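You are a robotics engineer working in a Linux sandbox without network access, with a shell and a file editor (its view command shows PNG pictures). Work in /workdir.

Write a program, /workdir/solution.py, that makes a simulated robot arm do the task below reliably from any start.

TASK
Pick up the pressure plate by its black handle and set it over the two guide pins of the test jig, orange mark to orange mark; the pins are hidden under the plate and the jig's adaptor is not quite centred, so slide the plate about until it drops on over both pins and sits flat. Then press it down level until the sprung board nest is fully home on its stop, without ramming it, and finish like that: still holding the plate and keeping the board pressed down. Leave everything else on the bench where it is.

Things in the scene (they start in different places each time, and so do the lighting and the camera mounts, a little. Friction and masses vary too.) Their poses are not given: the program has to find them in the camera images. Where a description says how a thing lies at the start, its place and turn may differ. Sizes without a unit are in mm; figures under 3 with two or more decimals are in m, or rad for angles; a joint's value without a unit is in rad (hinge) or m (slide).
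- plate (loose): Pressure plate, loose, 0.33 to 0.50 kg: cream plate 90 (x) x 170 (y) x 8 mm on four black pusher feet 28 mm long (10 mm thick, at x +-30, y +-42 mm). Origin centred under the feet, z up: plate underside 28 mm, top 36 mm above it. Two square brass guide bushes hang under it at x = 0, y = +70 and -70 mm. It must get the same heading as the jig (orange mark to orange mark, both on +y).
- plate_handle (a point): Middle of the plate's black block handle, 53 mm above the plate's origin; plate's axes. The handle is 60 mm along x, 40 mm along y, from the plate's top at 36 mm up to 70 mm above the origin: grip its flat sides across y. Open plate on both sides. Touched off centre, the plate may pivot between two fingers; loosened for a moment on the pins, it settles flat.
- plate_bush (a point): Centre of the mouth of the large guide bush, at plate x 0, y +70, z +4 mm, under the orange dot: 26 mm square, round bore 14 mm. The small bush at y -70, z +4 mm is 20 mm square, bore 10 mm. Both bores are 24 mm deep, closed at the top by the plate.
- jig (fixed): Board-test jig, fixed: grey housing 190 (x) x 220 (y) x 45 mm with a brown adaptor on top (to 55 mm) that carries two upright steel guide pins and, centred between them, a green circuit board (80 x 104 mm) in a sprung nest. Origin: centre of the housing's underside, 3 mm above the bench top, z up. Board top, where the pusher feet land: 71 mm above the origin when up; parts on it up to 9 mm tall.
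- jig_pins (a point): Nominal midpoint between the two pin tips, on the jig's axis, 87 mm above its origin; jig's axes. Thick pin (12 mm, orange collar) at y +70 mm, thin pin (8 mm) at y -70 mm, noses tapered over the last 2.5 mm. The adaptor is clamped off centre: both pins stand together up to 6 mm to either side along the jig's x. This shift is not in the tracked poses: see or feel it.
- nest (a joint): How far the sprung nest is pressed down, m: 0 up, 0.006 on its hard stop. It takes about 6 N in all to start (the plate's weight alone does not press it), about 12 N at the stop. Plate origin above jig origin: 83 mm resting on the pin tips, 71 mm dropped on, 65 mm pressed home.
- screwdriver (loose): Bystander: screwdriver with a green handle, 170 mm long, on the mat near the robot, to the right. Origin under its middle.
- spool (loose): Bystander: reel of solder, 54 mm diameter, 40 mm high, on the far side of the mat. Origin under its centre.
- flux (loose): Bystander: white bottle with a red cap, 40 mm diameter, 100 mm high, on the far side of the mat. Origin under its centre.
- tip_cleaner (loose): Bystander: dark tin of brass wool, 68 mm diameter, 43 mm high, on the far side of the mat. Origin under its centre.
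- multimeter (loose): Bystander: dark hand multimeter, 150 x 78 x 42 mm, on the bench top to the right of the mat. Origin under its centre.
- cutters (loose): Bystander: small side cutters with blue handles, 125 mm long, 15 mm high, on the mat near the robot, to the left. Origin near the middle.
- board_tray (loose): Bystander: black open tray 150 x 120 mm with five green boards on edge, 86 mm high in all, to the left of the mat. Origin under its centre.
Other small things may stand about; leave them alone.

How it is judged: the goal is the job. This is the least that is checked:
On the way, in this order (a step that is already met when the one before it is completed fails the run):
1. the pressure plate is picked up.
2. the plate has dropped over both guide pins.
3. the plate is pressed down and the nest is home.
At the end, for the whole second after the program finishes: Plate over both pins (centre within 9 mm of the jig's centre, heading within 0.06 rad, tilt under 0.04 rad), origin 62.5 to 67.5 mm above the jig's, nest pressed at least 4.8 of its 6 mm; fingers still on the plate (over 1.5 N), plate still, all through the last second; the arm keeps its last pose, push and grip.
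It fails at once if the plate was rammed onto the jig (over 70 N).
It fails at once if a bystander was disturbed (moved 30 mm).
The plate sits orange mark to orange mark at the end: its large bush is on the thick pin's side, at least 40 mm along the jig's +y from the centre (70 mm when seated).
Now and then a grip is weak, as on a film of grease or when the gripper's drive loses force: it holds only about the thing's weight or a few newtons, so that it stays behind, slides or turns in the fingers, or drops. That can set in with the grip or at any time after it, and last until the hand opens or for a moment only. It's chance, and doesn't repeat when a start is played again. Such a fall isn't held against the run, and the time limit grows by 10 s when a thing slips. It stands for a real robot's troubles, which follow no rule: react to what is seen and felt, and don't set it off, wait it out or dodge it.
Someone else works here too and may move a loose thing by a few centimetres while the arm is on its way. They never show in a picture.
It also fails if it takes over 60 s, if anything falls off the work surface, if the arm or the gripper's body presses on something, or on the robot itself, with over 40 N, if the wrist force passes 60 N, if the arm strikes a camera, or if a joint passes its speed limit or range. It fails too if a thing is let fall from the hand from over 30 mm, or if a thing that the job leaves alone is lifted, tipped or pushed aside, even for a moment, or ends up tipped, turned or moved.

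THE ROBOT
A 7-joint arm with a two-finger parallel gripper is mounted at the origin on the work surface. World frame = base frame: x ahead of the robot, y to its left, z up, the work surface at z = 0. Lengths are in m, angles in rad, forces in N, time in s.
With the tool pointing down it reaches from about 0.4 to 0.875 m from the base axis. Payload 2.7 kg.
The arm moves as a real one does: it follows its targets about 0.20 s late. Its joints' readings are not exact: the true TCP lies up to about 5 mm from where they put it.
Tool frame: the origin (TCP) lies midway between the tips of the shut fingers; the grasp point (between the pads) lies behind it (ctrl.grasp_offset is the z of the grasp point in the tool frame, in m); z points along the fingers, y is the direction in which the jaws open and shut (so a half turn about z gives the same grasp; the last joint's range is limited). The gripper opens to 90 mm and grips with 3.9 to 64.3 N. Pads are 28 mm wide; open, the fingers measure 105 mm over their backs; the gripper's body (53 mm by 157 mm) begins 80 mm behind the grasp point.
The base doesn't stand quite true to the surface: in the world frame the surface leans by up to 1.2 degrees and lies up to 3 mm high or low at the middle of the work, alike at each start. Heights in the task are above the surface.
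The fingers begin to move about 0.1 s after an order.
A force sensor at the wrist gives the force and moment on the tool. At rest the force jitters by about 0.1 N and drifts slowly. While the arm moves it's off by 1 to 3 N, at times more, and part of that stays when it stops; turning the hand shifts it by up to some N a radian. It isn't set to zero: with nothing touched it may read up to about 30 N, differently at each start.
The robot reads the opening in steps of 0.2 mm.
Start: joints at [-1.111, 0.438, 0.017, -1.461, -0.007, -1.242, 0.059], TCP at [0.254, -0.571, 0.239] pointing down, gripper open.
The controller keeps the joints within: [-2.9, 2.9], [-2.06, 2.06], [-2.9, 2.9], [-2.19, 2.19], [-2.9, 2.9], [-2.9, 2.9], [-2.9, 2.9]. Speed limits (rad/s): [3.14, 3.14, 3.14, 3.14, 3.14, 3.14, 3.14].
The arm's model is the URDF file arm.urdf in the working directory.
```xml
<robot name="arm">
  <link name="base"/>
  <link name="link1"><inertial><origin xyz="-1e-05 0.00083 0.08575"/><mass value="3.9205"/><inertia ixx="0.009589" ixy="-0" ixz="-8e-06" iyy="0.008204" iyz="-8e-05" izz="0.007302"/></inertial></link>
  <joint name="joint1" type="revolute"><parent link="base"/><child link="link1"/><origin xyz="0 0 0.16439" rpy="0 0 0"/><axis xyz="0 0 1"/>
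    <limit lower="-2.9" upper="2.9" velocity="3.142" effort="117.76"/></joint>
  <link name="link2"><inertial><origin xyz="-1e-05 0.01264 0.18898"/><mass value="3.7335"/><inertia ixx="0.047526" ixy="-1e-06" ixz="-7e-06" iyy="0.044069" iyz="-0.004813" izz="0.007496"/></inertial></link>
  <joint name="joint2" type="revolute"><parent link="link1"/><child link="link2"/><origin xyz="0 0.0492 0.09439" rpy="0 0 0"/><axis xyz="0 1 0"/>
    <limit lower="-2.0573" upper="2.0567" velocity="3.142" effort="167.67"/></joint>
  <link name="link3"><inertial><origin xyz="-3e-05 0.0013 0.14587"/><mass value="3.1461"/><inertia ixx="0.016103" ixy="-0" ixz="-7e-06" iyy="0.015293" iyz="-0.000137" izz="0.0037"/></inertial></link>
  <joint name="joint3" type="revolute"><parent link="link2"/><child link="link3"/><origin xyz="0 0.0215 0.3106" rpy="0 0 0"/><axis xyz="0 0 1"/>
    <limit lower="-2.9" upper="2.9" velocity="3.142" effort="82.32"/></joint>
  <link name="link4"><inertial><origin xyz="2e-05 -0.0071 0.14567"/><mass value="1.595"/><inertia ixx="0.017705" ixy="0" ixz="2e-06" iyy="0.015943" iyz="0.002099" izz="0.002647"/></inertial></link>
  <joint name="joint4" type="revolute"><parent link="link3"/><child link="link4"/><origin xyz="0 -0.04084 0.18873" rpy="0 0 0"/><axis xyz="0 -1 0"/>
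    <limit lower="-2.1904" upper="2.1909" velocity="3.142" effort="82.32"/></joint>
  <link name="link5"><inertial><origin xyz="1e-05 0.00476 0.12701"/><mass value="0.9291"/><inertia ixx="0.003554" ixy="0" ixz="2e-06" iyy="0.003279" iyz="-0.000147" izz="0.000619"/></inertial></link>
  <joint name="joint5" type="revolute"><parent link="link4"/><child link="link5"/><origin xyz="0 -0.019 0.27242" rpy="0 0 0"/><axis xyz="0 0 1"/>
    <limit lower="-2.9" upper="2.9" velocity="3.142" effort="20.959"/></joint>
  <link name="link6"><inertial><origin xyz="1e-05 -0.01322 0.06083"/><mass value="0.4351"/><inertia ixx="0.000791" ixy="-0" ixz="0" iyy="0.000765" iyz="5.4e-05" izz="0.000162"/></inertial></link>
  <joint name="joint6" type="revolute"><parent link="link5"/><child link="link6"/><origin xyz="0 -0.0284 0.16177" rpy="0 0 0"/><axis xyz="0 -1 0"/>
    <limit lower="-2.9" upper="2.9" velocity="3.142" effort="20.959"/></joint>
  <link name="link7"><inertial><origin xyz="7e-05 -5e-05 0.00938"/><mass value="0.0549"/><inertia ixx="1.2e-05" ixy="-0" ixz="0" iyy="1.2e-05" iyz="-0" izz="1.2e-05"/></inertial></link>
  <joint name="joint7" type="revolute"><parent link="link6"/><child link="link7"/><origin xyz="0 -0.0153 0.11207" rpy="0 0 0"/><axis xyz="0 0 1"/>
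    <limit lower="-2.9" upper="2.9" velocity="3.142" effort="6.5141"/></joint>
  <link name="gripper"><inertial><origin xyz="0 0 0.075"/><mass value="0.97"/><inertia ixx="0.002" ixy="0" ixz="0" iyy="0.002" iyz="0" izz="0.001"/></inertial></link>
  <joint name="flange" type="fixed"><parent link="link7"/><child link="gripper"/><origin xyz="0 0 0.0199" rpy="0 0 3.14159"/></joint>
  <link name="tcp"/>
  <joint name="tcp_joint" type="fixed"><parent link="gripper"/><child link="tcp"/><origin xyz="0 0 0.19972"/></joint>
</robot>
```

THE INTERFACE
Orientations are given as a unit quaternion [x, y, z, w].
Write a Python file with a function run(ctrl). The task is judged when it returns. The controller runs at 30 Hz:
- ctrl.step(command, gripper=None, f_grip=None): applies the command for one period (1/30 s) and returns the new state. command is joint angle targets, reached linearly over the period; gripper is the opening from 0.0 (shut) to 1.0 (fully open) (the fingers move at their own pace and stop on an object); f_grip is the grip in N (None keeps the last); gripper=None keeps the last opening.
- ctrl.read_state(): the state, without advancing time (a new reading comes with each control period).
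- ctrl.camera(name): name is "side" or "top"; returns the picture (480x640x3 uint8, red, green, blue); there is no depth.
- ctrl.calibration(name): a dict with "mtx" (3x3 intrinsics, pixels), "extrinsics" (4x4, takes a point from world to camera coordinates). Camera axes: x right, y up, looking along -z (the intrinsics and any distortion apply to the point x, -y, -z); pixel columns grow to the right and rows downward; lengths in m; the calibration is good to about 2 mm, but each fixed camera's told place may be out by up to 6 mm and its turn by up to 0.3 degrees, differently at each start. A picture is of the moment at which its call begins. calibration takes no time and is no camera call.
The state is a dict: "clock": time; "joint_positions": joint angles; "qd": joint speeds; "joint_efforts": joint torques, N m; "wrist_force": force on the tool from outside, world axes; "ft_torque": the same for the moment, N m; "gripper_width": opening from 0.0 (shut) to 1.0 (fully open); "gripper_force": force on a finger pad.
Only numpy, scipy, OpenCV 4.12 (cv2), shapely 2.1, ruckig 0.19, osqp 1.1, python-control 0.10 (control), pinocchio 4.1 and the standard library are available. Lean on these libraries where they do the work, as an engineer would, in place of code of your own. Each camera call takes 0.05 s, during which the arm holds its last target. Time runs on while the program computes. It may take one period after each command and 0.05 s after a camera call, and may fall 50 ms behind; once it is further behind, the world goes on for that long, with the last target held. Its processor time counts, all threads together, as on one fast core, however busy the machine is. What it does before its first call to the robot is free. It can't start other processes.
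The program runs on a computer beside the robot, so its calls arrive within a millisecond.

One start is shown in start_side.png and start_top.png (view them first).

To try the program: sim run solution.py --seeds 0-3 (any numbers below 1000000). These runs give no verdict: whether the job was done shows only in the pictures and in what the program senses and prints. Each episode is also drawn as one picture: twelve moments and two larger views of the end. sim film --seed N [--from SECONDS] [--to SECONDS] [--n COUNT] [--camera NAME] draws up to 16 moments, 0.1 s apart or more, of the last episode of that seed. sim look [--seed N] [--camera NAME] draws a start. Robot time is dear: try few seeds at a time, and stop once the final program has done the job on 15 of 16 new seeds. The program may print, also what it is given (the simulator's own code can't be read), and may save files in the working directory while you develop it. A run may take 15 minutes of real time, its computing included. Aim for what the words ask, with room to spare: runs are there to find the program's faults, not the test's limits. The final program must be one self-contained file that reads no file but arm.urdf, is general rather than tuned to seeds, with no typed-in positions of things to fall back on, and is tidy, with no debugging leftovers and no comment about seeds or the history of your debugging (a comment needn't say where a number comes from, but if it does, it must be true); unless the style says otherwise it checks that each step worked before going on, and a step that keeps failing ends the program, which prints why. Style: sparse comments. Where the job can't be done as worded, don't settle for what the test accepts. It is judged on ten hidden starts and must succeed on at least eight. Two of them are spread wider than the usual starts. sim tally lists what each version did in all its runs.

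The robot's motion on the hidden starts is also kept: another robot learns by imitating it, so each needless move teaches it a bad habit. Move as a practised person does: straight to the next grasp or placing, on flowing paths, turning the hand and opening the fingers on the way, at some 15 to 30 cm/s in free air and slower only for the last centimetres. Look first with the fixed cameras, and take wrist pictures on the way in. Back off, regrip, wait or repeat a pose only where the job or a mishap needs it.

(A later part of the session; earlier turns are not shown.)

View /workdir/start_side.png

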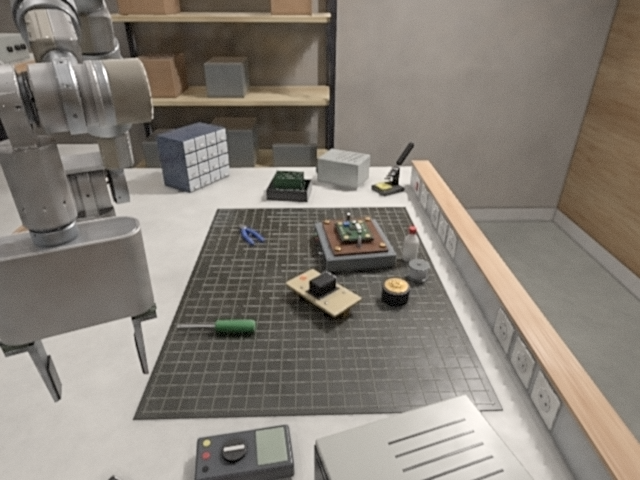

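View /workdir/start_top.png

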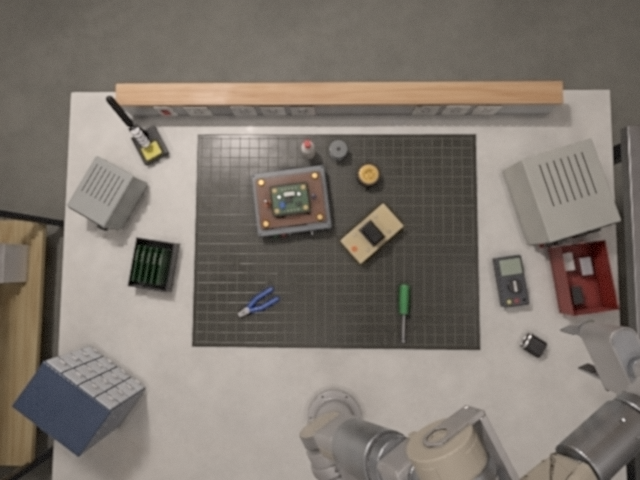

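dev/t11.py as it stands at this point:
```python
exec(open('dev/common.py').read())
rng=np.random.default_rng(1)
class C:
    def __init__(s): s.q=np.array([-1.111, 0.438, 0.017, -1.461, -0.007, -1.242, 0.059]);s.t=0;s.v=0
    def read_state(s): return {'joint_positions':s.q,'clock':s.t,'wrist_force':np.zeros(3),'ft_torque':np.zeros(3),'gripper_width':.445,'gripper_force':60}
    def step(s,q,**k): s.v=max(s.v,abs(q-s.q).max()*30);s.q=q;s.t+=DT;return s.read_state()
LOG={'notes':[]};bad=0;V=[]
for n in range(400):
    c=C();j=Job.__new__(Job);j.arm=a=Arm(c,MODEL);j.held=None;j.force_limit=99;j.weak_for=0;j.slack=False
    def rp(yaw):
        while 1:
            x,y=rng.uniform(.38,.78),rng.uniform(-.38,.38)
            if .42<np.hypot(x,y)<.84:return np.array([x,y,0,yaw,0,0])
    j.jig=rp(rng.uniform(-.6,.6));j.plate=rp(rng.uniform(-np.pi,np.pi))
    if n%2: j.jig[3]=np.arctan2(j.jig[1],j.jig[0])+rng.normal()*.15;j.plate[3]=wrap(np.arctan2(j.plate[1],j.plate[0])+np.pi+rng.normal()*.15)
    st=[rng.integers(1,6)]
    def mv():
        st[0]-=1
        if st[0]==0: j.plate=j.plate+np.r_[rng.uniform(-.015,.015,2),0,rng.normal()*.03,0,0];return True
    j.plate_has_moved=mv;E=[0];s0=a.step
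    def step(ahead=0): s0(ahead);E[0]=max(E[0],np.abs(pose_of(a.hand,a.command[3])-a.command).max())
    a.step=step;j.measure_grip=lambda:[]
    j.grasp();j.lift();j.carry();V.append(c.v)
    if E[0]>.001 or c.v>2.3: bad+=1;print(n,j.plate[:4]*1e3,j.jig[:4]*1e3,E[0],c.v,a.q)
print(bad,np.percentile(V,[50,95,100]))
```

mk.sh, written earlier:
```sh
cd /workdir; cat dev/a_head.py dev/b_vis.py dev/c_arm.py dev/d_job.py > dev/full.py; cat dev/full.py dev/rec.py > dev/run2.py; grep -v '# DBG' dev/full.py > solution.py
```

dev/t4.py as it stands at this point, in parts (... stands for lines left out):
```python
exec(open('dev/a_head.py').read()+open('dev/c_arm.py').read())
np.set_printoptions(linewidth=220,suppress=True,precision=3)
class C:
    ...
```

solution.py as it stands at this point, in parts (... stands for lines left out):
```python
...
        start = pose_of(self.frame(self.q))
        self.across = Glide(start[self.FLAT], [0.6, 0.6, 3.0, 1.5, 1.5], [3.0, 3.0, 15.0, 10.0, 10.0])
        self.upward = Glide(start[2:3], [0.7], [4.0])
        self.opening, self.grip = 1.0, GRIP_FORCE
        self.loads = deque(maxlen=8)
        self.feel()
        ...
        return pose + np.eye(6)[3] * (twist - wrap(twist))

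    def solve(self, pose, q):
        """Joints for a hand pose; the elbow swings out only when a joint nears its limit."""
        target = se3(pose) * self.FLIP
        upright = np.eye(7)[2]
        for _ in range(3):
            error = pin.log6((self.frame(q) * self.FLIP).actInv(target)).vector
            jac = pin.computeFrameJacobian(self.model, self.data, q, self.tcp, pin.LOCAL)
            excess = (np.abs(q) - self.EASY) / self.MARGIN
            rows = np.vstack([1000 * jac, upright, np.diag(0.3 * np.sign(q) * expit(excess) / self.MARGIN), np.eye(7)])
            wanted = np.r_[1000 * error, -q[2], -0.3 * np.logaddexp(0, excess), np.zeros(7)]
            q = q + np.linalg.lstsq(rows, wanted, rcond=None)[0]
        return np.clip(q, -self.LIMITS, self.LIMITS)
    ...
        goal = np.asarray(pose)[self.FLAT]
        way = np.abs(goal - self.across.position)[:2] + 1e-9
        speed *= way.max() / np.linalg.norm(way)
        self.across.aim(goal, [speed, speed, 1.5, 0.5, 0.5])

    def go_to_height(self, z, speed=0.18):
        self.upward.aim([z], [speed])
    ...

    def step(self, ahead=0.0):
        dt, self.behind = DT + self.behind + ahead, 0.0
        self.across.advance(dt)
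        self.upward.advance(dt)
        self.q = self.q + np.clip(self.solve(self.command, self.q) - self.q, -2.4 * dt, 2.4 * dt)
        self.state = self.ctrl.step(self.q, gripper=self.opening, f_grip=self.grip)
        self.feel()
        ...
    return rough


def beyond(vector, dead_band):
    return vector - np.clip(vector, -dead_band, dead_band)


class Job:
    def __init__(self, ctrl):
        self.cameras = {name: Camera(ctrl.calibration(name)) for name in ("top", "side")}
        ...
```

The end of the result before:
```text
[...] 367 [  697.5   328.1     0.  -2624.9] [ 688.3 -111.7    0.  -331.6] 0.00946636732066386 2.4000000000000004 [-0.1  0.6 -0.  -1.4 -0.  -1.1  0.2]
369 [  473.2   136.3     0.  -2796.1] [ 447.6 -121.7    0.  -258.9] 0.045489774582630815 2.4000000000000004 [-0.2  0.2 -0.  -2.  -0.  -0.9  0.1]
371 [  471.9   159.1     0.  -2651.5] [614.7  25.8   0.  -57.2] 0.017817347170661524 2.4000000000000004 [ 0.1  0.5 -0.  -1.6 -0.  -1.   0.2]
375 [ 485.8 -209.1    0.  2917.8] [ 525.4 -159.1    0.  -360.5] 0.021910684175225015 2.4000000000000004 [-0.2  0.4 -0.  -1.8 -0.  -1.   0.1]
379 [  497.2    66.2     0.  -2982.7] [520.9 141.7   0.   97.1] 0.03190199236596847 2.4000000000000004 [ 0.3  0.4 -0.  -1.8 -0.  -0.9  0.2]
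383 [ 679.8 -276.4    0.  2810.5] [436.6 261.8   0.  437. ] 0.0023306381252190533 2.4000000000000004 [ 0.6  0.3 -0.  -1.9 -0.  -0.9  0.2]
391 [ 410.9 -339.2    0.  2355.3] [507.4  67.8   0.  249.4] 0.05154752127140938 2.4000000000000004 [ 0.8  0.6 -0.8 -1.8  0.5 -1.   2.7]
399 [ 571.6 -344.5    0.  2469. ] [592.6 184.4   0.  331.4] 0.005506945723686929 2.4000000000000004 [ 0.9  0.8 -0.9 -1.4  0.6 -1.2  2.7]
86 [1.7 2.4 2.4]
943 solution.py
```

```bash
cd /workdir; python - <<'E'
s=open('dev/c_arm.py').read()
s=s.replace("        self.opening, self.grip =","        self.elbow = Glide([0.0], [1.5], [8.0])\n        self.opening, self.grip =",1)
s=s.replace("wanted = np.r_[1000 * error, -q[2],","wanted = np.r_[1000 * error, self.elbow.position - q[2],")
s=s.replace("upright = np.eye(7)[2]","swing = np.eye(7)[2]").replace("[1000 * jac, upright,","[1000 * jac, swing,")
s=s.replace("the elbow swings out only when a joint nears its limit.","the spare freedom keeps the elbow's swing and eases off the joint limits.")
s=s.replace('''        self.across.aim(goal, [speed, speed, 1.5, 0.5, 0.5])
''','''        self.across.aim(goal, [speed, speed, 1.4, 0.5, 0.5])
        # Swinging the elbow out makes up what the last joint lacks of a half turn.
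        swing = -1.35 * beyond(self.twist(pose), 2.6)
        change = abs(swing - self.elbow.position[0])
        if abs(swing - self.elbow.goal[0]) > 0.05:
            self.elbow.aim([swing], [np.clip(change / max(self.across.left - 0.5, 0.5), 0.2, 0.8)])
''')
s=s.replace('''        self.across.advance(dt)
        self.upward.advance(dt)
''','''        for glide in (self.across, self.upward, self.elbow):
            glide.advance(dt)
''')
open('dev/c_arm.py','w').write(s)
s=open('dev/d_job.py').read()
b='''def beyond(vector, dead_band):
    return vector - np.clip(vector, -dead_band, dead_band)


'''
s=s.replace(b,'');open('dev/d_job.py','w').write(s)
s=open('dev/a_head.py').read()
s=s.replace("def se3(",b.replace("vector","value")+"def se3(",1);open('dev/a_head.py','w').write(s)
E
sh dev/mk.sh; OMP_NUM_THREADS=1 python dev/t11.py 2>&1| tail -30; cat solution.py | sed -n '1,420p'
```

```bash
cd /workdir; sed -n '420,$p' solution.py
```

```text
93 [ 656.3 -158.8    0.  2695. ] [734.2 379.4   0.  474.8] 0.0019944938212579366 2.400000000000002 [ 0.8  1.3 -1.4 -0.7  1.3 -1.7  2.8]
209 [  728.8   326.      0.  -2796.6] [ 398.7 -198.9    0.  -484. ] 4.751001963620993e-05 2.357204073068587 [-0.4  0.2 -0.  -2.   0.  -0.9  0.1]
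2 [1.3 1.8 2.4]
"""Pick up the pressure plate, set it over the jig's guide pins and press the nest home.

Poses are [x, y, z, yaw, roll, pitch] in the bench frame, whose z = 0 is the top of the mat.
"""
from collections import deque
from copy import copy

import cv2
import numpy as np
import pinocchio as pin
from ruckig import InputParameter, Ruckig, Synchronization, Trajectory
from scipy.special import expit, ndtr

cv2.setNumThreads(1)
DT, CAMERA_PAUSE, TIME_LIMIT = 1 / 30, 0.05, 58.0
GRIP_FORCE, PRESS_FORCE = 60.0, 23.0

# The bench in the robot's base frame: lean about x and y, and the mat's height under the base.
BENCH = pin.SE3(pin.exp3(np.array([-0.005, -0.0136, 0.0])), np.array([0.0, 0.0, -0.004]))
AREA = (0.30, 0.84, -0.46, 0.46)

PLATE_HALF = np.array([0.045, 0.085])
PLATE_UNDER, PLATE_TOP, HANDLE_TOP = 0.028, 0.036, 0.070
ON_PINS, DROPPED_ON, HOME = 0.083, 0.071, 0.065
SIGNS = np.array([[1, 1], [-1, 1], [-1, -1], [1, -1]])
# Brass screws on the adaptor and pads on the board; they shift together with the pins.
JIG_DOTS = np.vstack([np.c_[SIGNS * [0.062, 0.080], [0.060] * 4],
                      np.c_[SIGNS * [0.030, 0.042], [0.071] * 4]])


class Failure(Exception):
    """The job cannot go on."""


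class Mishap(Exception):
    """A step went wrong and can be tried again."""


def wrap(angle):
    return (angle + np.pi) % (2 * np.pi) - np.pi


def beyond(value, dead_band):
    return value - np.clip(value, -dead_band, dead_band)


def se3(pose):
    return pin.SE3(pin.rpy.rpyToMatrix(pose[4], pose[5], pose[3]), np.array(pose[:3], float))


def pose_of(frame, near_yaw=0.0):
    roll, pitch, yaw = pin.rpy.matrixToRpy(frame.rotation)
    return np.r_[frame.translation, near_yaw + wrap(yaw - near_yaw), roll, pitch]


def place(pose, points):
    return points @ pin.rpy.rpyToMatrix(pose[4], pose[5], pose[3]).T + pose[:3]


def box(half_x, half_y, low, high):
    return np.array([[*(s * [half_x, half_y]), z] for s in SIGNS for z in (low, high)])


def robust_fit(residuals, x, prior, spread, rounds=3):
    """Gauss-Newton with Cauchy weights and a Gaussian prior; residuals are in units of their noise."""
    x = np.array(x, float)
    for _ in range(rounds):
        r = residuals(x)
        jac = np.stack([residuals(x + 1e-6 * e) - r for e in np.eye(len(x))], 1) / 1e-6
        step = np.zeros(len(x))
        for scale in (8.0, 4.0, 2.0, 2.0):
            w = 1 / (1 + ((r + jac @ step) / scale) ** 2)
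            info = (jac.T * w) @ jac + np.diag(spread ** -2.0)
            step = -np.linalg.solve(info, jac.T @ (w * r) + (x - prior) / spread ** 2)
        x += step
    return x


class Camera:
    def __init__(self, calibration):
        self.intrinsics = calibration["mtx"] @ np.diag([1.0, -1.0, -1.0])
        self.told = calibration["extrinsics"] @ BENCH.homogeneous
        self.correct(np.zeros(6))

    def correct(self, error):
        extrinsics = pin.SE3(pin.exp3(error[3:]), error[:3]).homogeneous @ self.told
        self.matrix = self.intrinsics @ extrinsics[:3]

    def project(self, points):
        h = points @ self.matrix[:, :3].T + self.matrix[:, 3]
        return h[..., :2] / h[..., 2:]


def sample(image, pixels):
    flat = pixels.reshape(len(pixels), -1, 2).astype(np.float32)
    values = cv2.remap(image, flat, None, cv2.INTER_LINEAR, borderMode=cv2.BORDER_REPLICATE)
    return values.reshape(pixels.shape[:-1] + image.shape[2:])


class View:
    """One picture as brightness, yellowness and redness, with a mask of what the arm hides."""
    MIX = np.float32([[0.299, 0.587, 0.114], [0, 1, -1], [1, -1, 0]])

    def __init__(self, camera, rgb, solids=()):
        self.camera = camera
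        self.image = cv2.transform(rgb.astype(np.float32), self.MIX)
        self.hidden = np.zeros(rgb.shape[:2], np.uint8)
        for solid in solids:
            self.cover(self.hidden, solid)
        area = self.plan(self.image, AREA, 0.0, 0.02).reshape(-1, 3)
        grey = np.median(area[:, 1:] / (area[:, :1] + 1), axis=0)
        self.image = cv2.transform(self.image, np.float32([[1, 0, 0], [-grey[0], 1, 0], [-grey[1], 0, 1]]))

    def cover(self, mask, solid):
        cv2.fillConvexPoly(mask, cv2.convexHull(self.camera.project(solid).round().astype(np.int32)), 1)

    def hiding(self, plate):
        mask = self.hidden.copy()
        self.cover(mask, place(plate, HANDLE))
        return mask

    def relative_to(self, frame):
        view = copy(self)
        view.camera = copy(self.camera)
        view.camera.matrix = self.camera.matrix @ frame.homogeneous
        return view

    def plan(self, image, area, height, cell):
        """The image laid out on a level plane: columns along x, rows along y."""
        grid = np.array([[cell, 0, area[0]], [0, cell, area[2]], [0, 0, height], [0, 0, 1]])
        size = round((area[1] - area[0]) / cell) + 1, round((area[3] - area[2]) / cell) + 1
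        return cv2.warpPerspective(image, self.camera.matrix @ grid, size,
                                   flags=cv2.INTER_LINEAR | cv2.WARP_INVERSE_MAP)

    def at(self, points):
        return sample(self.image, self.camera.project(points))


def creaminess(colours):
    light, yellow, red = np.moveaxis(colours, -1, 0)
    share = yellow / (light + 10)
    return (np.clip((share - 0.02) / 0.04, 0, 1) * np.clip((0.48 - share) / 0.1, 0, 1)
            * np.clip((yellow - 5) / 6, 0, 1) * np.clip((red + 4) / 4, 0, 1)
            * np.clip((1.3 * yellow - red) / 6, 0, 1))


def find_jig(view):
    """Rough pose of the adaptor: a green board in a brown surround, turned to fit the brass dots."""
    cell = 0.004
    plan = view.plan(view.image, AREA, 0.065, cell)
    red = np.clip(plan[..., 2] / (plan[..., 0] + 10), -0.12, 0.12)
    radius = cell * np.hypot(*np.mgrid[-19:20, -19:20])
    board, surround = radius < 0.036, (radius > 0.062) & (radius < 0.076)
    score = np.minimum(-cv2.filter2D(red, -1, board / board.sum()), cv2.filter2D(red, -1, surround / surround.sum()))
    row, column = np.unravel_index(score.argmax(), score.shape)
    if score.max() < 0.02:
        raise Failure("the jig is not in sight")
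    shifts = np.mgrid[-4:5, -4:5, 0:1].reshape(3, -1).T * 0.002 + [AREA[0] + cell * column, AREA[2] + cell * row, 0]
    yaws = np.arange(-np.pi / 2, np.pi / 2, 0.035)
    turned = np.array([place([0, 0, 0, yaw, 0, 0], JIG_DOTS) for yaw in yaws])
    brass = view.at(turned[:, None] + shifts[None, :, None])[..., 1].sum(-1)
    i, j = np.unravel_index(brass.argmax(), brass.shape)
    pose = np.r_[shifts[j], yaws[i], 0, 0]
    # The orange collar and the board's blue part both lie on the +y side.
    marks = np.array([[0, 0.070, 0.058], [-0.015, 0.023, 0.077]])
    ends = view.at(place(pose, np.array([marks, marks * [-1, -1, 1]])))
    if (ends[0] - ends[1])[0, 2] - (ends[0] - ends[1])[1, 1] < 0:
        pose[3] = wrap(pose[3] + np.pi)
    return pose


def jig_dots(view, pose):
    """Pixel centres of the jig's brass dots near where the pose puts them, and which were found."""
    ring = np.array([[np.cos(a), np.sin(a), 0] for a in np.arange(12) * np.pi / 6])
    disc = np.vstack([ring * 0.0045, ring[::2] * 0.0022])
    shape = view.camera.project(place(pose, JIG_DOTS[:, None] + np.vstack([disc, ring * 0.0095])))
    centres = view.camera.project(place(pose, JIG_DOTS))

    def best(shifts, mix):
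        values = sample(view.image, shape[:, None] + shifts[:, :, None]) @ mix
        return values[..., :len(disc)].mean(-1) - np.sort(values[..., len(disc):])[..., 3:10].mean(-1)

    grid = np.mgrid[-6:7, -6:7].reshape(2, -1).T.astype(float)
    common = grid[best(np.tile(grid, (8, 1, 1)), np.float32([0.1, 1, 0])).clip(max=12).sum(0).argmax()]
    shifts = common + np.tile(grid / 4, (8, 1, 1))
    score = best(shifts, np.float32([1, 2, 0]))
    weight = np.maximum(score - 0.8 * score.max(1, keepdims=True), 0) + 1e-9
    offsets = (weight[..., None] * shifts).sum(1) / weight.sum(1)[:, None]
    return centres + offsets, score.max(1) > 12


def plate_templates(cell):
    y, x = np.mgrid[-22:23, -22:23] * cell
    for yaw in np.arange(0, np.pi, np.pi / 24):
        u = np.abs(x * np.cos(yaw) + y * np.sin(yaw))
        v = np.abs(y * np.cos(yaw) - x * np.sin(yaw))
        face = (u < 0.043) & (v < 0.083) & ((u > 0.036) | (v > 0.028))
        rim = (u < 0.062) & (v < 0.102) & ((u > 0.049) | (v > 0.089))
        yield yaw, np.float32(face / face.sum() - rim / rim.sum())


PLATE_CELL = 0.005
PLATE_TEMPLATES = list(plate_templates(PLATE_CELL))


def search_plate(views, area, height):
    """Rough pose, but for a half turn, of a level plate with its origin in the area at the given height."""
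    padded = np.add(area, 22 * PLATE_CELL * np.array([-1, 1, -1, 1]))
    cream = 0
    for view in views:
        seen = view.plan(1 - view.hidden, padded, height + PLATE_TOP, PLATE_CELL)
        cream = cream + seen * (creaminess(view.plan(view.image, padded, height + PLATE_TOP, PLATE_CELL)) - 0.25)
    scores = np.array([cv2.matchTemplate(np.float32(cream), t, cv2.TM_CCORR) for _, t in PLATE_TEMPLATES])
    k, row, column = np.unravel_index(scores.argmax(), scores.shape)
    return np.array([area[0] + column * PLATE_CELL, area[2] + row * PLATE_CELL, height, PLATE_TEMPLATES[k][0], 0, 0])


def orange_vote(views, pose):
    """Positive if the orange dot is seen at the pose's +y end, negative if at the other, else near 0."""
    vote = 0.0
    for view in views:
        hidden = view.hiding(pose)
        for end in (1, -1):
            spots = place(pose, np.array([[x, end * 0.070, PLATE_TOP] for x in (0, -0.025, 0.025)]))
            seen = sample(hidden, view.camera.project(spots)[None])[0] == 0
            colours = view.at(spots[None])[0]
            red = colours[:, 2] / (colours[:, 0] + 10)
            if seen[0] and seen[1:].any():
                vote += end * (np.clip(red[0] - red[1:][seen[1:]].mean(), 0, 0.12) - 0.025)
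    return vote


def half_turn(pose):
    return pose_of(se3(pose) * se3([0, 0, 0, np.pi, 0, 0]))


def rim_pieces():
    """Short stretches of the plate's top edge: middles, directions and outward normals."""
    for axis, count in ((0, 12), (1, 7)):
        for sign in (-1, 1):
            normal, along = sign * np.eye(3)[axis], np.eye(3)[1 - axis]
            for s in np.linspace(-1, 1, count) * (PLATE_HALF[1 - axis] - 0.011):
                yield normal * PLATE_HALF[axis] + along * s + [0, 0, PLATE_TOP], along, normal


RIM, RIM_ALONG, RIM_OUT = map(np.array, zip(*rim_pieces()))
HANDLE = box(0.032, 0.022, PLATE_TOP, HANDLE_TOP)
GAMMA, BLUR, SIDE_SHADE = 2.2, 0.9, 0.77


class Rim:
    """How well each rim piece of a plate pose matches a view, at shifts of up to `reach` pixels.

    The profile across the rim is fitted with three blurred bands: top face, side face, background.
    """

    def __init__(self, view, pose, reach):
        self.camera = view.camera
        project = view.camera.project
        middle = project(place(pose, RIM))
        along = project(place(pose, RIM + 0.005 * RIM_ALONG)) - middle
        normal = along[:, ::-1] * [1, -1] / np.linalg.norm(along, axis=1)[:, None]
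        normal *= np.sign(((project(place(pose, RIM + 0.005 * RIM_OUT)) - middle) * normal).sum(1))[:, None]
        side = ((project(place(pose, RIM - [0, 0, PLATE_TOP - PLATE_UNDER])) - middle) * normal).sum(1).clip(min=0)
        self.middle, self.normal, self.noise = middle, normal, 0.25 + 0.1 * side
        self.clear = sample(view.hiding(pose), middle[:, None] + np.c_[[-2, 0, 2]] * normal[:, None]).max(1) == 0

        self.shifts = np.linspace(-reach, reach, 2 * int(5 + reach) + 1)
        across = np.arange(-reach - 3.5, reach + 6.1, 0.5)
        pixels = (middle[:, None, None] + across[:, None, None] * normal[:, None, None]
                  + np.linspace(-1, 1, 5)[:, None] * along[:, None, None])
        profile = sample(view.image, pixels).mean(2)
        light = profile[:, None, :, :1]
        light = light ** GAMMA / light.mean(2, keepdims=True).clip(min=1) ** (GAMMA - 1) / GAMMA

        s = across - self.shifts[:, None]
        beyond = s - side[:, None, None]
        window = np.clip(s + 3, 0, 1) * np.clip(2.5 - beyond, 0, 1)
        outer = ndtr(beyond / BLUR)
        top = np.broadcast_to(ndtr(-s / BLUR), outer.shape)
        bands = np.stack([top, 1 - top - outer, outer], -1)
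        weighted = np.swapaxes(bands * window[..., None], -1, -2)
        shading = np.array([SIDE_SHADE ** GAMMA, -1, 0])
        moment = weighted @ light
        levels = np.linalg.solve(weighted @ bands + 0.5 * np.outer(shading, shading), moment)
        square = (window * light[..., 0] ** 2).sum(-1)
        variance = square - moment.sum((-1, -2)) ** 2 / window.sum(-1)
        misfit = square - (levels * moment).sum((-1, -2))

        inner = np.clip(s + 3.5, 0, 1) * np.clip(-1 - s, 0, 1)
        cream = creaminess(inner / inner.sum(1, keepdims=True) @ profile) > 0.3
        self.match = np.maximum(variance - misfit, 0) / (misfit + 0.03 * variance + 100) * cream * self.clear[:, None]

        k = self.match.argmax(1).clip(1, len(self.shifts) - 2)
        before, peak, after = (self.match[np.arange(len(RIM)), k + i] for i in (-1, 0, 1))
        between = 0.5 * (after - before) / np.maximum(2 * peak - before - after, 1e-6)
        self.best = self.shifts[k] + between * (self.shifts[1] - self.shifts[0])
        self.found = (peak > 3) & (peak >= np.maximum(before, after))

    def offsets(self, pose):
        return ((self.camera.project(place(pose, RIM)) - self.middle) * self.normal).sum(1)

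    def errors(self, pose):
        return ((self.offsets(pose) - self.best) / self.noise)[self.found]


TRIALS = np.random.default_rng(0).standard_normal((700, 6))


def snap_plate(views, guess, spread, reach):
    """The pose near the guess at which most of the rim matches, by a cross-entropy search."""
    rims = [Rim(view, guess, reach) for view in views]
    slopes = np.hstack([[rim.offsets(guess + 0.01 * s) * 100 for s in np.diag(spread)] for rim in rims])
    match = np.vstack([rim.match for rim in rims])
    match = np.pad(np.float32(match / (match + 4)), ((0, 0), (1, 1)))
    pitch = rims[0].shifts[1] - rims[0].shifts[0]
    rows = np.tile(np.arange(len(match), dtype=np.float32), (len(TRIALS), 1))
    mean, shape = np.zeros(6), np.eye(6)
    for blur in (1.5, 1.1, 0.8, 0.5, 0.3):
        trials = mean + TRIALS @ shape.T
        columns = np.float32((trials @ slopes + reach) / pitch + 1)
        smooth = cv2.GaussianBlur(match, (9, 1), blur / pitch)
        score = cv2.remap(smooth, columns, rows, cv2.INTER_LINEAR).sum(1) - 0.15 * (trials ** 2).sum(1)
        elite = trials[np.argsort(score)[-50:]]
        mean, shape = elite.mean(0), np.linalg.cholesky(1.5 * np.cov(elite.T))
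    return guess + mean * spread


def fit_plate(views, guess, spread, reaches=(6,)):
    """Plate pose from its rim, and the share of the rim in sight that agrees with it."""
    pose = guess
    for reach in reaches:
        pose = snap_plate(views, pose, spread, reach)
    for reach in (1.5, 1.2):
        rims = [Rim(view, pose, reach) for view in views]

        def errors(p):
            return np.concatenate([rim.errors(p) for rim in rims])

        pose = robust_fit(errors, pose, guess, spread, rounds=1)
    return pose, (np.abs(errors(pose)) < 3).sum() / max(sum(rim.clear.sum() for rim in rims), 24)


# Spreads like this one say how far each coordinate of a pose is expected to be off.
ON_MAT = np.array([0.006, 0.006, 0.0005, 0.06, 0.002, 0.002])
POOR_FIT, GOOD_FIT, SURE_FIT = 0.40, 0.55, 0.72


def survey(views):
    """Jig and plate poses from both cameras, correcting the cameras' mounts so that they agree."""
    top = views[0]
    jig = find_jig(top)
    plate, quality = fit_plate([top], search_plate([top], AREA, 0.0), ON_MAT)
    vote = orange_vote([top], plate)
    if quality < GOOD_FIT or abs(vote) < 0.03:
        raise Failure("the plate is not in sight")
    plate = plate if vote > 0 else half_turn(plate)
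    loose = ON_MAT * [5, 5, 1, 5, 1, 1]
    spread = np.r_[loose, loose, ([0.003] * 3 + [0.0025] * 3) * 2]
    prior = x = np.r_[jig, plate, np.zeros(12)]
    for _ in range(2):
        dots = [jig_dots(view, x[:6]) for view in views]
        rims = [Rim(view, fit_plate([view], x[6:12], ON_MAT)[0], 1.2) for view in views]

        def errors(p):
            parts = []
            for view, (pixels, found), rim, mount in zip(views, dots, rims, p[12:].reshape(2, 6)):
                view.camera.correct(mount)
                parts.append((view.camera.project(place(p[:6], JIG_DOTS)) - pixels)[found].ravel() / 0.15)
                parts.append(rim.errors(p[6:12]))
            return np.concatenate(parts)

        x = robust_fit(errors, x, prior, spread, rounds=2)
        errors(x)
    if dots[0][1].sum() < 5:
        raise Failure("the jig's marks are not in sight")
    return x[:6], x[6:12]

class Glide:
    """Jerk-limited motion of a few coordinates, whose goal may change on the way."""

    def __init__(self, position, acceleration, jerk):
        self.planner, self.input = Ruckig(len(position)), InputParameter(len(position))
        self.input.synchronization = Synchronization.Phase
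        self.input.max_acceleration, self.input.max_jerk = acceleration, jerk
        self.path = Trajectory(len(position))
        self.put(position)

    def put(self, position):
        self.position = self.goal = np.array(position, float)
        self.velocity = self.acceleration = np.zeros(len(position))
        self.elapsed = self.duration = 0.0
        self.speeds = None

    def aim(self, goal, speeds):
        if speeds == self.speeds and np.array_equal(goal, self.goal):
            return
        self.goal, self.speeds = np.array(goal, float), speeds
        request = self.input
        # Rounded, because the planner cannot time moves that are mere numerical dust.
        request.current_position, request.target_position = self.position.round(6), self.goal.round(6)
        request.current_velocity, request.current_acceleration = self.velocity.round(6), self.acceleration.round(6)
        request.max_velocity = speeds
        self.planner.calculate(request, self.path)
        self.elapsed, self.duration = 0.0, self.path.duration

    def advance(self, dt):
        if self.left > 0:
            self.elapsed = min(self.elapsed + dt, self.duration)
            self.position, self.velocity, self.acceleration = map(np.array, self.path.at_time(self.elapsed))

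    @property
    def left(self):
        return self.duration - self.elapsed


class Arm:
    """Moves the hand frame: origin at the TCP, z up out of the fingers, y along the jaws."""
    FLIP = pin.SE3(np.diag([1.0, -1.0, -1.0]), np.zeros(3))
    LIMITS = np.array([2.88, 2.04, 2.88, 2.18, 2.88, 2.88, 2.88])
```

```text
    LIMITS = np.array([2.88, 2.04, 2.88, 2.18, 2.88, 2.88, 2.88])
    MARGIN = np.array([0.05, 0.05, 0.05, 0.015, 0.05, 0.05, 0.05])
    EASY = LIMITS - 4 * MARGIN
    LENGTH, EASIEST_TWIST = 0.200, 0.12
    FLAT = [0, 1, 3, 4, 5]

    def __init__(self, ctrl, model):
        self.ctrl, self.model, self.data = ctrl, model, model.createData()
        self.tcp = model.getFrameId("tcp")
        self.state = ctrl.read_state()
        self.q = np.array(self.state["joint_positions"])
        start = pose_of(self.frame(self.q))
        self.across = Glide(start[self.FLAT], [0.6, 0.6, 3.0, 1.5, 1.5], [3.0, 3.0, 15.0, 10.0, 10.0])
        self.upward = Glide(start[2:3], [0.7], [4.0])
        self.elbow = Glide([0.0], [1.5], [8.0])
        self.opening, self.grip = 1.0, GRIP_FORCE
        self.loads = deque(maxlen=8)
        self.feel()
        self.tare()
        self.behind = 0.0

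    def frame(self, q):
        pin.framesForwardKinematics(self.model, self.data, q)
        return BENCH.actInv(self.data.oMf[self.tcp]) * self.FLIP

    @property
    def hand(self):
        return self.frame(np.array(self.state["joint_positions"]))

    @property
    def command(self):
        return np.insert(self.across.position, 2, self.upward.position[0])

    @property
    def clock(self):
        return self.state["clock"]

    @property
    def width(self):
        return self.state["gripper_width"] * 0.090

    @staticmethod
    def twist(pose):
        """About the angle that the last joint needs for a hand pose."""
        return np.arctan2(pose[1], pose[0]) + 0.06 - pose[3]

    def unwound(self, pose):
        """The same pose with the yaw at which the last joint is within half a turn of its middle."""
        twist = self.twist(pose) - self.EASIEST_TWIST
        return pose + np.eye(6)[3] * (twist - wrap(twist))

    def solve(self, pose, q):
        """Joints for a hand pose; the spare freedom keeps the elbow's swing and eases off the joint limits."""
        target = se3(pose) * self.FLIP
        swing = np.eye(7)[2]
        for _ in range(3):
            error = pin.log6((self.frame(q) * self.FLIP).actInv(target)).vector
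            jac = pin.computeFrameJacobian(self.model, self.data, q, self.tcp, pin.LOCAL)
            excess = (np.abs(q) - self.EASY) / self.MARGIN
            rows = np.vstack([1000 * jac, swing, np.diag(0.3 * np.sign(q) * expit(excess) / self.MARGIN), np.eye(7)])
            wanted = np.r_[1000 * error, self.elbow.position - q[2], -0.3 * np.logaddexp(0, excess), np.zeros(7)]
            q = q + np.linalg.lstsq(rows, wanted, rcond=None)[0]
        return np.clip(q, -self.LIMITS, self.LIMITS)

    def go_across(self, pose, speed=0.26):
        goal = np.asarray(pose)[self.FLAT]
        way = np.abs(goal - self.across.position)[:2] + 1e-9
        speed *= way.max() / np.linalg.norm(way)
        self.across.aim(goal, [speed, speed, 1.4, 0.5, 0.5])
        # Swinging the elbow out makes up what the last joint lacks of a half turn.
        swing = -1.35 * beyond(self.twist(pose), 2.6)
        change = abs(swing - self.elbow.position[0])
        if abs(swing - self.elbow.goal[0]) > 0.05:
            self.elbow.aim([swing], [np.clip(change / max(self.across.left - 0.5, 0.5), 0.2, 0.8)])

    def go_to_height(self, z, speed=0.18):
        self.upward.aim([z], [speed])

    def put(self, pose):
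        self.across.put(pose[self.FLAT])
        self.upward.put(pose[2:3])

    def halt(self):
        self.put(pose_of(self.hand, self.command[3]))

    def brake(self):
        self.go_across(self.command + 0.35 * np.insert(self.across.velocity, 2, 0))
        self.upward.put([self.hand.translation[2] + 0.1 * max(self.upward.velocity[0], 0)])

    def step(self, ahead=0.0):
        dt, self.behind = DT + self.behind + ahead, 0.0
        for glide in (self.across, self.upward, self.elbow):
            glide.advance(dt)
        self.q = self.q + np.clip(self.solve(self.command, self.q) - self.q, -2.4 * dt, 2.4 * dt)
        self.state = self.ctrl.step(self.q, gripper=self.opening, f_grip=self.grip)
        self.feel()
        if self.clock > TIME_LIMIT:
            raise Failure("out of time")

    def picture(self, name):
        """Takes a picture on the move: the steps before and after make up for the camera's pause."""
        self.step(ahead=CAMERA_PAUSE / 2)
        self.behind = CAMERA_PAUSE / 2
        return self.ctrl.camera(name)

    def feel(self):
        self.loads.append(np.r_[self.state["wrist_force"], self.state["ft_torque"]])

    def tare(self):
        self.zero = np.mean(self.loads, axis=0)

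    @property
    def load(self):
        return np.mean(list(self.loads)[-2:], axis=0) - self.zero

    @property
    def force(self):
        return self.load[:3]

    def moment_about(self, point):
        flange = self.hand.act(np.array([0, 0, self.LENGTH]))
        return self.load[3:] - np.cross(point - flange, self.force)

    def solids(self):
        """Convex shapes that enclose the arm and the hand."""
        hand = pose_of(self.hand)
        joints = [BENCH.actInv(self.data.oMi[i]).translation for i in range(2, 8)] + [place(hand, np.array([0, 0, 0.15]))]
        ball = np.vstack([np.eye(3), -np.eye(3), box(0.58, 0.58, -0.58, 0.58)])
        links = [np.vstack([a + radius * ball, b + radius * ball])
                 for a, b, radius in zip(joints, joints[1:], (0.09, 0.08, 0.07, 0.065, 0.055, 0.045))]
        fingers = [box(0.016, 0.007, 0, 0.095) + [0, sign * (self.width / 2 + 0.005), 0] for sign in (-1, 1)]
        return links + [place(hand, shape) for shape in fingers + [box(0.030, 0.082, 0.085, 0.175)]]

# Heights of the fingertips above the plate's origin.
GRASP, ABOVE_HANDLE = 0.046, 0.088
# Height of the plate's feet that clears the pins and the bystanders.
CARRY = 0.120
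FIRM = np.array([0.005, 0.005, 0.0008, 0.004, 0.002, 0.003])
SHIFTED = np.array([0.006, 0.005, 0.008, 0.010, 0.003, 0.10])
FALLEN = np.array([0.008, 0.008, 0.012, 0.10, 0.20, 0.25])


def level(pose):
    return np.r_[pose[:4], 0, 0]


def around(pose, distance):
    return np.repeat(pose[:2], 2) + distance * np.array([-1, 1, -1, 1])


def raised(pose, height):
    return np.r_[place(pose, np.array([0, 0, height])), pose[3:]]


def search_near(views, pose, distance, height):
    rough = search_plate(views, around(pose, distance), height)
    rough[3] = pose[3] + wrap(2 * (rough[3] - pose[3])) / 2
    return rough


class Job:
    def __init__(self, ctrl):
        self.cameras = {name: Camera(ctrl.calibration(name)) for name in ("top", "side")}
        self.arm = Arm(ctrl, MODEL)
        views = [View(camera, ctrl.camera(name)) for name, camera in self.cameras.items()]
        self.jig, self.plate = map(level, survey(views))
        # The plate's pose in the hand: as last seen, and as it was when gripped.
        self.held = self.gripped = None
        self.weak_for, self.slack, self.force_limit = 0.0, False, np.inf

    def check(self):
        arm = self.arm
        if self.held is not None:
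            self.weak_for = self.weak_for + DT if self.grip_is_weak() else 0.0
            self.slack |= self.grip_is_weak()
            if arm.width < 0.034:
                raise Mishap("the plate left the fingers")
        if np.linalg.norm(arm.force) > self.force_limit:
            arm.halt()
            arm.go_to_height(arm.command[2] + 0.004 * np.sign(arm.force[2]))
            self.wait(0.3)
            raise Mishap("the hand met more force than it should")

    def tick(self):
        self.arm.step()
        self.check()

    def look(self, in_hand=False):
        views = []
        for name, camera in self.cameras.items():
            view = View(camera, self.arm.picture(name), self.arm.solids())
            views.append(view.relative_to(self.arm.hand) if in_hand else view)
            self.check()
        return views

    def wait(self, seconds):
        for _ in range(round(seconds / DT)):
            self.arm.step()

    def grip_is_weak(self):
        return self.arm.state["gripper_force"] < 0.7 * GRIP_FORCE

    def on_jig(self, pose):
        return pose_of(se3(self.jig).actInv(se3(pose)))

    def held_plate(self):
        return pose_of(self.arm.hand * se3(self.held))

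    def carried(self):
        return self.on_jig(self.held_plate())

    def is_seated(self, plate):
        offset = self.on_jig(plate)
        return np.hypot(*offset[:2]) < 0.008 and offset[2] < ON_PINS - 0.006 and np.abs(offset[3:]).max() < 0.07

    def hand_over(self, plate, turned):
        return self.arm.unwound(half_turn(plate) if turned else plate)

    def over_pins(self, height):
        """Hand pose that puts the held plate level over the pins."""
        return pose_of(se3(raised(self.jig, height)) * se3(self.held).inverse(), self.arm.across.goal[2])

    def choose_grasp(self):
        """Which way round to grip: the least turning that keeps the joints in range at both ends."""
        def cost(turned):
            pick, put = (self.hand_over(pose, turned) for pose in (self.plate, self.jig))
            twists = np.array([self.arm.twist(pick), self.arm.twist(put)])
            strain = np.maximum(np.abs(twists - Arm.EASIEST_TWIST) - 2.6, 0)
            return abs(pick[3] - self.arm.command[3]) + abs(put[3] - pick[3]) + 30 * strain.sum()
        return min((False, True), key=cost)

    def plate_has_moved(self):
        views = self.look()
        pose, quality = fit_plate(views, self.plate, ON_MAT, reaches=())
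        if quality < SURE_FIT:
            found = fit_plate(views, search_near(views, self.plate, 0.075, self.plate[2]), ON_MAT)
            pose, quality = max((pose, quality), found, key=lambda fit: fit[1])
        change = pose - self.plate
        moved = quality >= GOOD_FIT and (np.hypot(*change[:2]) > 0.006 or abs(change[3]) > 0.05)
        if moved:
            self.plate = pose
        return moved

    def reach(self):
        """Brings the open fingers down around the handle, following the plate if it is moved."""
        arm = self.arm
        arm.opening = 1.0
        turned = self.choose_grasp()
        hand = self.hand_over(self.plate, turned)
        gate = raised(hand, ABOVE_HANDLE)
        near = np.linalg.norm((gate - arm.command)[:2]) < 0.04 and abs(gate[3] - arm.command[3]) < 0.6
        clear = gate[2] if near else max(gate[2], CARRY)
        arm.go_to_height(max(clear, arm.command[2]))
        while arm.command[2] < clear - 0.008:
            self.tick()
        arm.go_across(gate)
        next_look, entering = arm.clock, False
        while not entering or arm.hand.translation[2] > raised(hand, GRASP + 0.016)[2]:
            if entering or (arm.across.left < 0.3 and arm.command[2] < gate[2] + 0.030):
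                goal = raised(hand, GRASP)
                if not entering:
                    arm.go_across(goal)
                arm.go_to_height(goal[2], 0.08)
                entering = True
            elif arm.across.left < 1.0:
                arm.go_to_height(gate[2])
            if arm.clock > next_look and arm.across.left < 1.1 and arm.hand.translation[2] > gate[2] + 0.006:
                next_look = arm.clock + 0.35
                if self.plate_has_moved():
                    if entering:
                        arm.brake()
                    hand = pose_of(se3(self.hand_over(self.plate, turned)), near_yaw=hand[3])
                    gate, entering = raised(hand, ABOVE_HANDLE), False
                    arm.go_across(gate)
            self.tick()

    def astride(self):
        offset = pose_of(self.arm.hand.actInv(se3(self.plate)))
        square = abs(wrap(2 * offset[3])) < 0.2 and np.abs(offset[4:]).max() < 0.06
        return square and np.abs(offset[:2]).max() < 0.014 and -offset[2] < HANDLE_TOP + 0.005

    def grasp(self):
        arm, self.force_limit = self.arm, 14
        if self.astride():
            arm.go_to_height(raised(self.plate, GRASP)[2], 0.06)
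            while arm.upward.left > 0.1:
                self.tick()
        else:
            self.reach()
        # A plate on the jig cannot slide to the middle of the jaws, so the hand must give way.
        pinned, self.force_limit = self.plate[2] > 0.04, 30
        arm.opening, arm.grip = 0.0, 15.0 if pinned else GRIP_FORCE
        deadline = arm.clock + (2.5 if pinned else 1.0)
        while arm.width > 0.0415 and arm.clock < deadline:
            if pinned and arm.across.left == 0:
                arm.across.put(arm.across.position + self.give_way()[arm.FLAT])
            self.tick()
        arm.grip = GRIP_FORCE
        self.wait(0.2 if pinned else 0.1)
        if not 0.037 < arm.width < 0.043:
            raise Mishap("the fingers missed the handle")
        if self.grip_is_weak():
            raise Mishap("the grip is weak")
        self.held = pose_of(arm.hand.actInv(se3(self.plate)))
        self.held[3:5] = np.pi * round(self.held[3] / np.pi), 0
        self.gripped, self.slack = self.held.copy(), False

    def measure_grip(self, felt_height=None):
        """Updates the plate's pose in the hand by eye, given its height above the jig if that is felt."""
        views = self.look(in_hand=True)
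        guess = np.r_[self.held[:2], self.gripped[2:]]
        if felt_height is not None:
            guess[2] = self.held[2] + felt_height - self.carried()[2]
        pose, quality = fit_plate(views, guess, FIRM)
        self.tick()
        loose, loose_quality = fit_plate(views, guess, SHIFTED, reaches=(9, 4))
        slide, pivot = abs(loose[2] - guess[2]), abs(loose[5] - guess[5])
        # Tilt is hard to see, so a shift in the fingers is believed only on good evidence.
        if (slide > 0.004 or pivot > 0.07) and loose_quality > max(GOOD_FIT, quality + (0.0 if self.slack else 0.10)):
            self.gripped[2], self.gripped[5] = loose[2], loose[5] if pivot > 0.05 else guess[5]
            pose, quality = fit_plate(views, np.r_[loose[:2], self.gripped[2:]], FIRM, reaches=())
        if quality >= POOR_FIT:
            self.held = pose
        return views

    def set_down(self, height):
        arm = self.arm
        arm.brake()
        while arm.command[2] > height + 0.001 and arm.force[2] < 6:
            arm.go_to_height(height, 0.12 if arm.command[2] > height + 0.030 else 0.025)
            self.tick()
        arm.upward.put([max(height, min(arm.command[2] + 0.003, arm.hand.translation[2]))])
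        self.wait(0.25)
        self.held = None

    def lift(self):
        """Starts the plate upward; returns as soon as it is high enough to move off sideways."""
        arm, self.force_limit = self.arm, 25
        start, offset = arm.hand.translation[2], self.carried()
        if np.hypot(*offset[:2]) < 0.015 and np.abs(offset[3:]).max() < 0.1:
            top, early = self.over_pins(ON_PINS + 0.020)[2], 0.005
        else:
            top = max(self.over_pins(CARRY)[2], start + 0.030)
            early = max(0.005, min(0.050, 0.4 * (top - start)) - 0.2 * np.abs(offset[4:]).max())
        arm.go_to_height(top)
        while top - arm.command[2] > early:
            self.tick()
            if self.grip_is_weak() and offset[2] < 0.005:
                self.set_down(start)
                raise Mishap("the grip is weak")

    def carry(self):
        """Takes the plate to the jig and lines it up by eye on the way down."""
        arm, self.force_limit = self.arm, 18
        arm.go_across(arm.unwound(self.over_pins(CARRY)))
        while arm.across.left > 0.15:
            self.tick()
        arm.go_to_height(self.over_pins(ON_PINS + 0.012)[2], 0.03)
        for _ in range(7):
            self.tick()
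        for speed, descent_left in ((0.035, 0.45), (0.025, 0.15)):
            views = self.measure_grip()
            if orange_vote(views, self.held) < -0.06:
                self.held, self.gripped = half_turn(self.held), half_turn(self.gripped)
                raise Mishap("the orange dot is at the wrong end")
            goal = self.over_pins(ON_PINS + 0.004)
            arm.go_across(goal, 0.05)
            arm.go_to_height(goal[2], speed if arm.across.left < 0.7 else speed / 2)
            while arm.across.left > 0.2 or arm.upward.left > descent_left:
                self.tick()

    def give_way(self):
        """Sideways step that eases the side load."""
        return np.r_[0.0010 * DT * beyond(self.arm.force[:2], 1.5), np.zeros(4)]

    def lean_on(self, pose):
        """One step with the target just below the hand: a slow descent in the air, a light push on contact."""
        arm = self.arm
        pose = arm.command + np.clip(pose - arm.command, -0.0015, 0.0015)
        pose[2] = arm.hand.translation[2] - np.interp(arm.force[2], [2, 14, 30], [0.0028, 0.0016, 0.0])
        arm.put(pose)
        self.tick()

    def sink(self, pose):
        """Lowers the plate, letting the pins' noses steer it; False if it comes to rest on them."""
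        arm = self.arm
        lowest, since = np.inf, arm.clock
        while (height := self.carried()[2]) > ON_PINS - 0.006:
            if height < lowest - 0.0005:
                lowest, since = height, arm.clock
            if arm.clock > since + (0.7 if arm.force[2] > 3 else 3.0):
                return False
            pose = pose + self.give_way()
            self.lean_on(pose)
        return True

    def slide(self, centre):
        """Slides the plate on the pin tips, in circles wider than the joints' friction play, until it dips."""
        rest = self.carried()[2]
        for t in np.arange(0, 6.5, DT):
            radius = min(0.01 * t, 0.0035 + 0.0013 * t)
            self.lean_on(centre + radius * np.array([np.cos(2.6 * t), np.sin(2.6 * t), 0, 0, 0, 0]))
            if self.carried()[2] < rest - 0.0012:
                centre[:2] = self.arm.hand.translation[:2]
                return centre
        raise Mishap("the plate did not drop over the pins")

    def seat(self):
        self.arm.tare()
        pose, self.force_limit = self.over_pins(ON_PINS), 42
        for tries in range(4):
            if self.sink(pose):
                return
            if tries == 0 and self.carried()[2] > ON_PINS - 0.003:
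                self.measure_grip(felt_height=ON_PINS)
                pose = self.over_pins(ON_PINS)
            pose = self.slide(pose)
        raise Mishap("the plate hangs on the pins")

    def push_offset(self):
        """Where the push meets the board: as roll and pitch moments, 1 if it is all on one pair of feet."""
        plate = self.arm.hand * se3(self.held)
        moment = plate.rotation.T @ self.arm.moment_about(plate.translation)
        return moment[:2] / max(self.arm.force[2], 8.0) / [0.042, 0.030]

    def press(self):
        """Presses, tilting the plate onto all four feet, until the nest is on its stop."""
        arm, held, self.force_limit = self.arm, se3(self.held), 48
        steady, began = 0.0, arm.clock
        while steady < 0.2:
            push, offset = arm.force[2], self.push_offset()
            shortfall = np.clip(push, PRESS_FORCE, PRESS_FORCE + 9) - push
            steady = steady + DT if abs(shortfall) < 3 and np.abs(offset).max() < 0.75 else 0.0
            if self.carried()[2] < HOME - 0.006 or self.weak_for > 0.4:
                raise Mishap("the grip gave way while pressing")
            if arm.clock > began + 7:
                raise Mishap("the plate would not settle flat")
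            plate = pose_of(se3(arm.command) * held) + self.give_way()
            plate[2] -= DT * np.clip(0.00065 * shortfall, -0.010, 0.014)
            plate[4:] += DT * np.array([0.02, 0.06]) * np.clip(beyond(offset, 0.4), -0.6, 0.6)
            pose = pose_of(se3(plate) * held.inverse(), arm.command[3])
            pose[2] = max(pose[2], arm.hand.translation[2] - 0.005 - 0.0006 * (arm.clock - began))
            arm.put(pose)
            self.tick()
        felt = self.carried()[2]
        self.measure_grip()
        seen = self.carried()[2]
        if not self.is_seated(self.held_plate()):
            raise Mishap("the plate is not over the pins")
        if min(felt, seen) > HOME + 0.004 or seen > DROPPED_ON + 0.002:
            raise Mishap("the nest is not home")
        if arm.force[2] < 0.75 * PRESS_FORCE or self.grip_is_weak():
            raise Mishap("the grip gave way while pressing")

    def find_plate(self, expected):
        """Finds the plate anew after a mishap: it may lie anywhere nearby, and tilted."""
        views = self.look()
        fits = [fit_plate(views, pose, ON_MAT) for pose in (self.plate, raised(self.jig, DROPPED_ON))]
        if max(quality for _, quality in fits) < SURE_FIT:
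            fits.append(fit_plate(views, search_near(views, expected, 0.18, 0.0), ON_MAT))
        if max(quality for _, quality in fits) < SURE_FIT:
            for height in (0.01, 0.035, 0.06, 0.08):
                fits.append(fit_plate(views, search_near(views, expected, 0.15, height), FALLEN, reaches=(10, 7, 4)))
        pose, quality = max(fits, key=lambda fit: fit[1])
        if quality >= GOOD_FIT:
            self.plate = half_turn(pose) if orange_vote(views, pose) < -0.02 else pose
        return quality >= GOOD_FIT

    def step_aside(self):
        """Takes the arm out of the top camera's way."""
        arm, self.force_limit = self.arm, 18
        aside = level(arm.command)
        aside[1] -= np.copysign(0.25, aside[1])
        aside[3] += arm.twist(aside) - arm.twist(arm.command)
        arm.go_to_height(0.24)
        while arm.command[2] < 0.18:
            self.tick()
        arm.go_across(aside)
        while arm.across.left > 0:
            self.tick()

    def recover(self):
        """Keeps a plate that is held but not yet on the pins; else lets go and finds it again."""
        arm, self.force_limit = self.arm, np.inf
        expected = self.plate if self.held is None else self.held_plate()
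        arm.brake()
        if self.held is not None and arm.width > 0.034:
            self.measure_grip()
            if not self.is_seated(self.held_plate()):
                return
            arm.go_to_height(arm.hand.translation[2] + DROPPED_ON - max(self.carried()[2], HOME), 0.03)
            self.wait(0.4)
        self.held, arm.opening = None, 0.75 if 0.034 < arm.width < 0.043 else 1.0
        self.wait(0.3 if arm.opening < 1 else 0.5)
        found = self.find_plate(expected)
        arm.tare()
        if not found:
            self.step_aside()
            if not self.find_plate(expected):
                raise Failure("the plate is not to be seen lying handle up")

    def attempt(self):
        seated = self.held is None and self.is_seated(self.plate)
        if self.held is None:
            self.grasp()
        if not seated:
            self.lift()
            self.carry()
            self.seat()
        self.press()


MODEL = pin.buildModelFromUrdf("arm.urdf")


def run(ctrl):
    try:
        job = Job(ctrl)
        for tries in range(7):
            try:
                if tries:
                    job.recover()
                job.attempt()
                print(f"Done: the plate is over both pins and held home with {job.arm.force[2]:.0f} N.")
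                return
            except Mishap as mishap:
                print(f"{job.arm.clock:.1f} s: {mishap}.")
        raise Failure("too many mishaps")
    except Failure as failure:
        print(f"Stopped: {failure}.")
```

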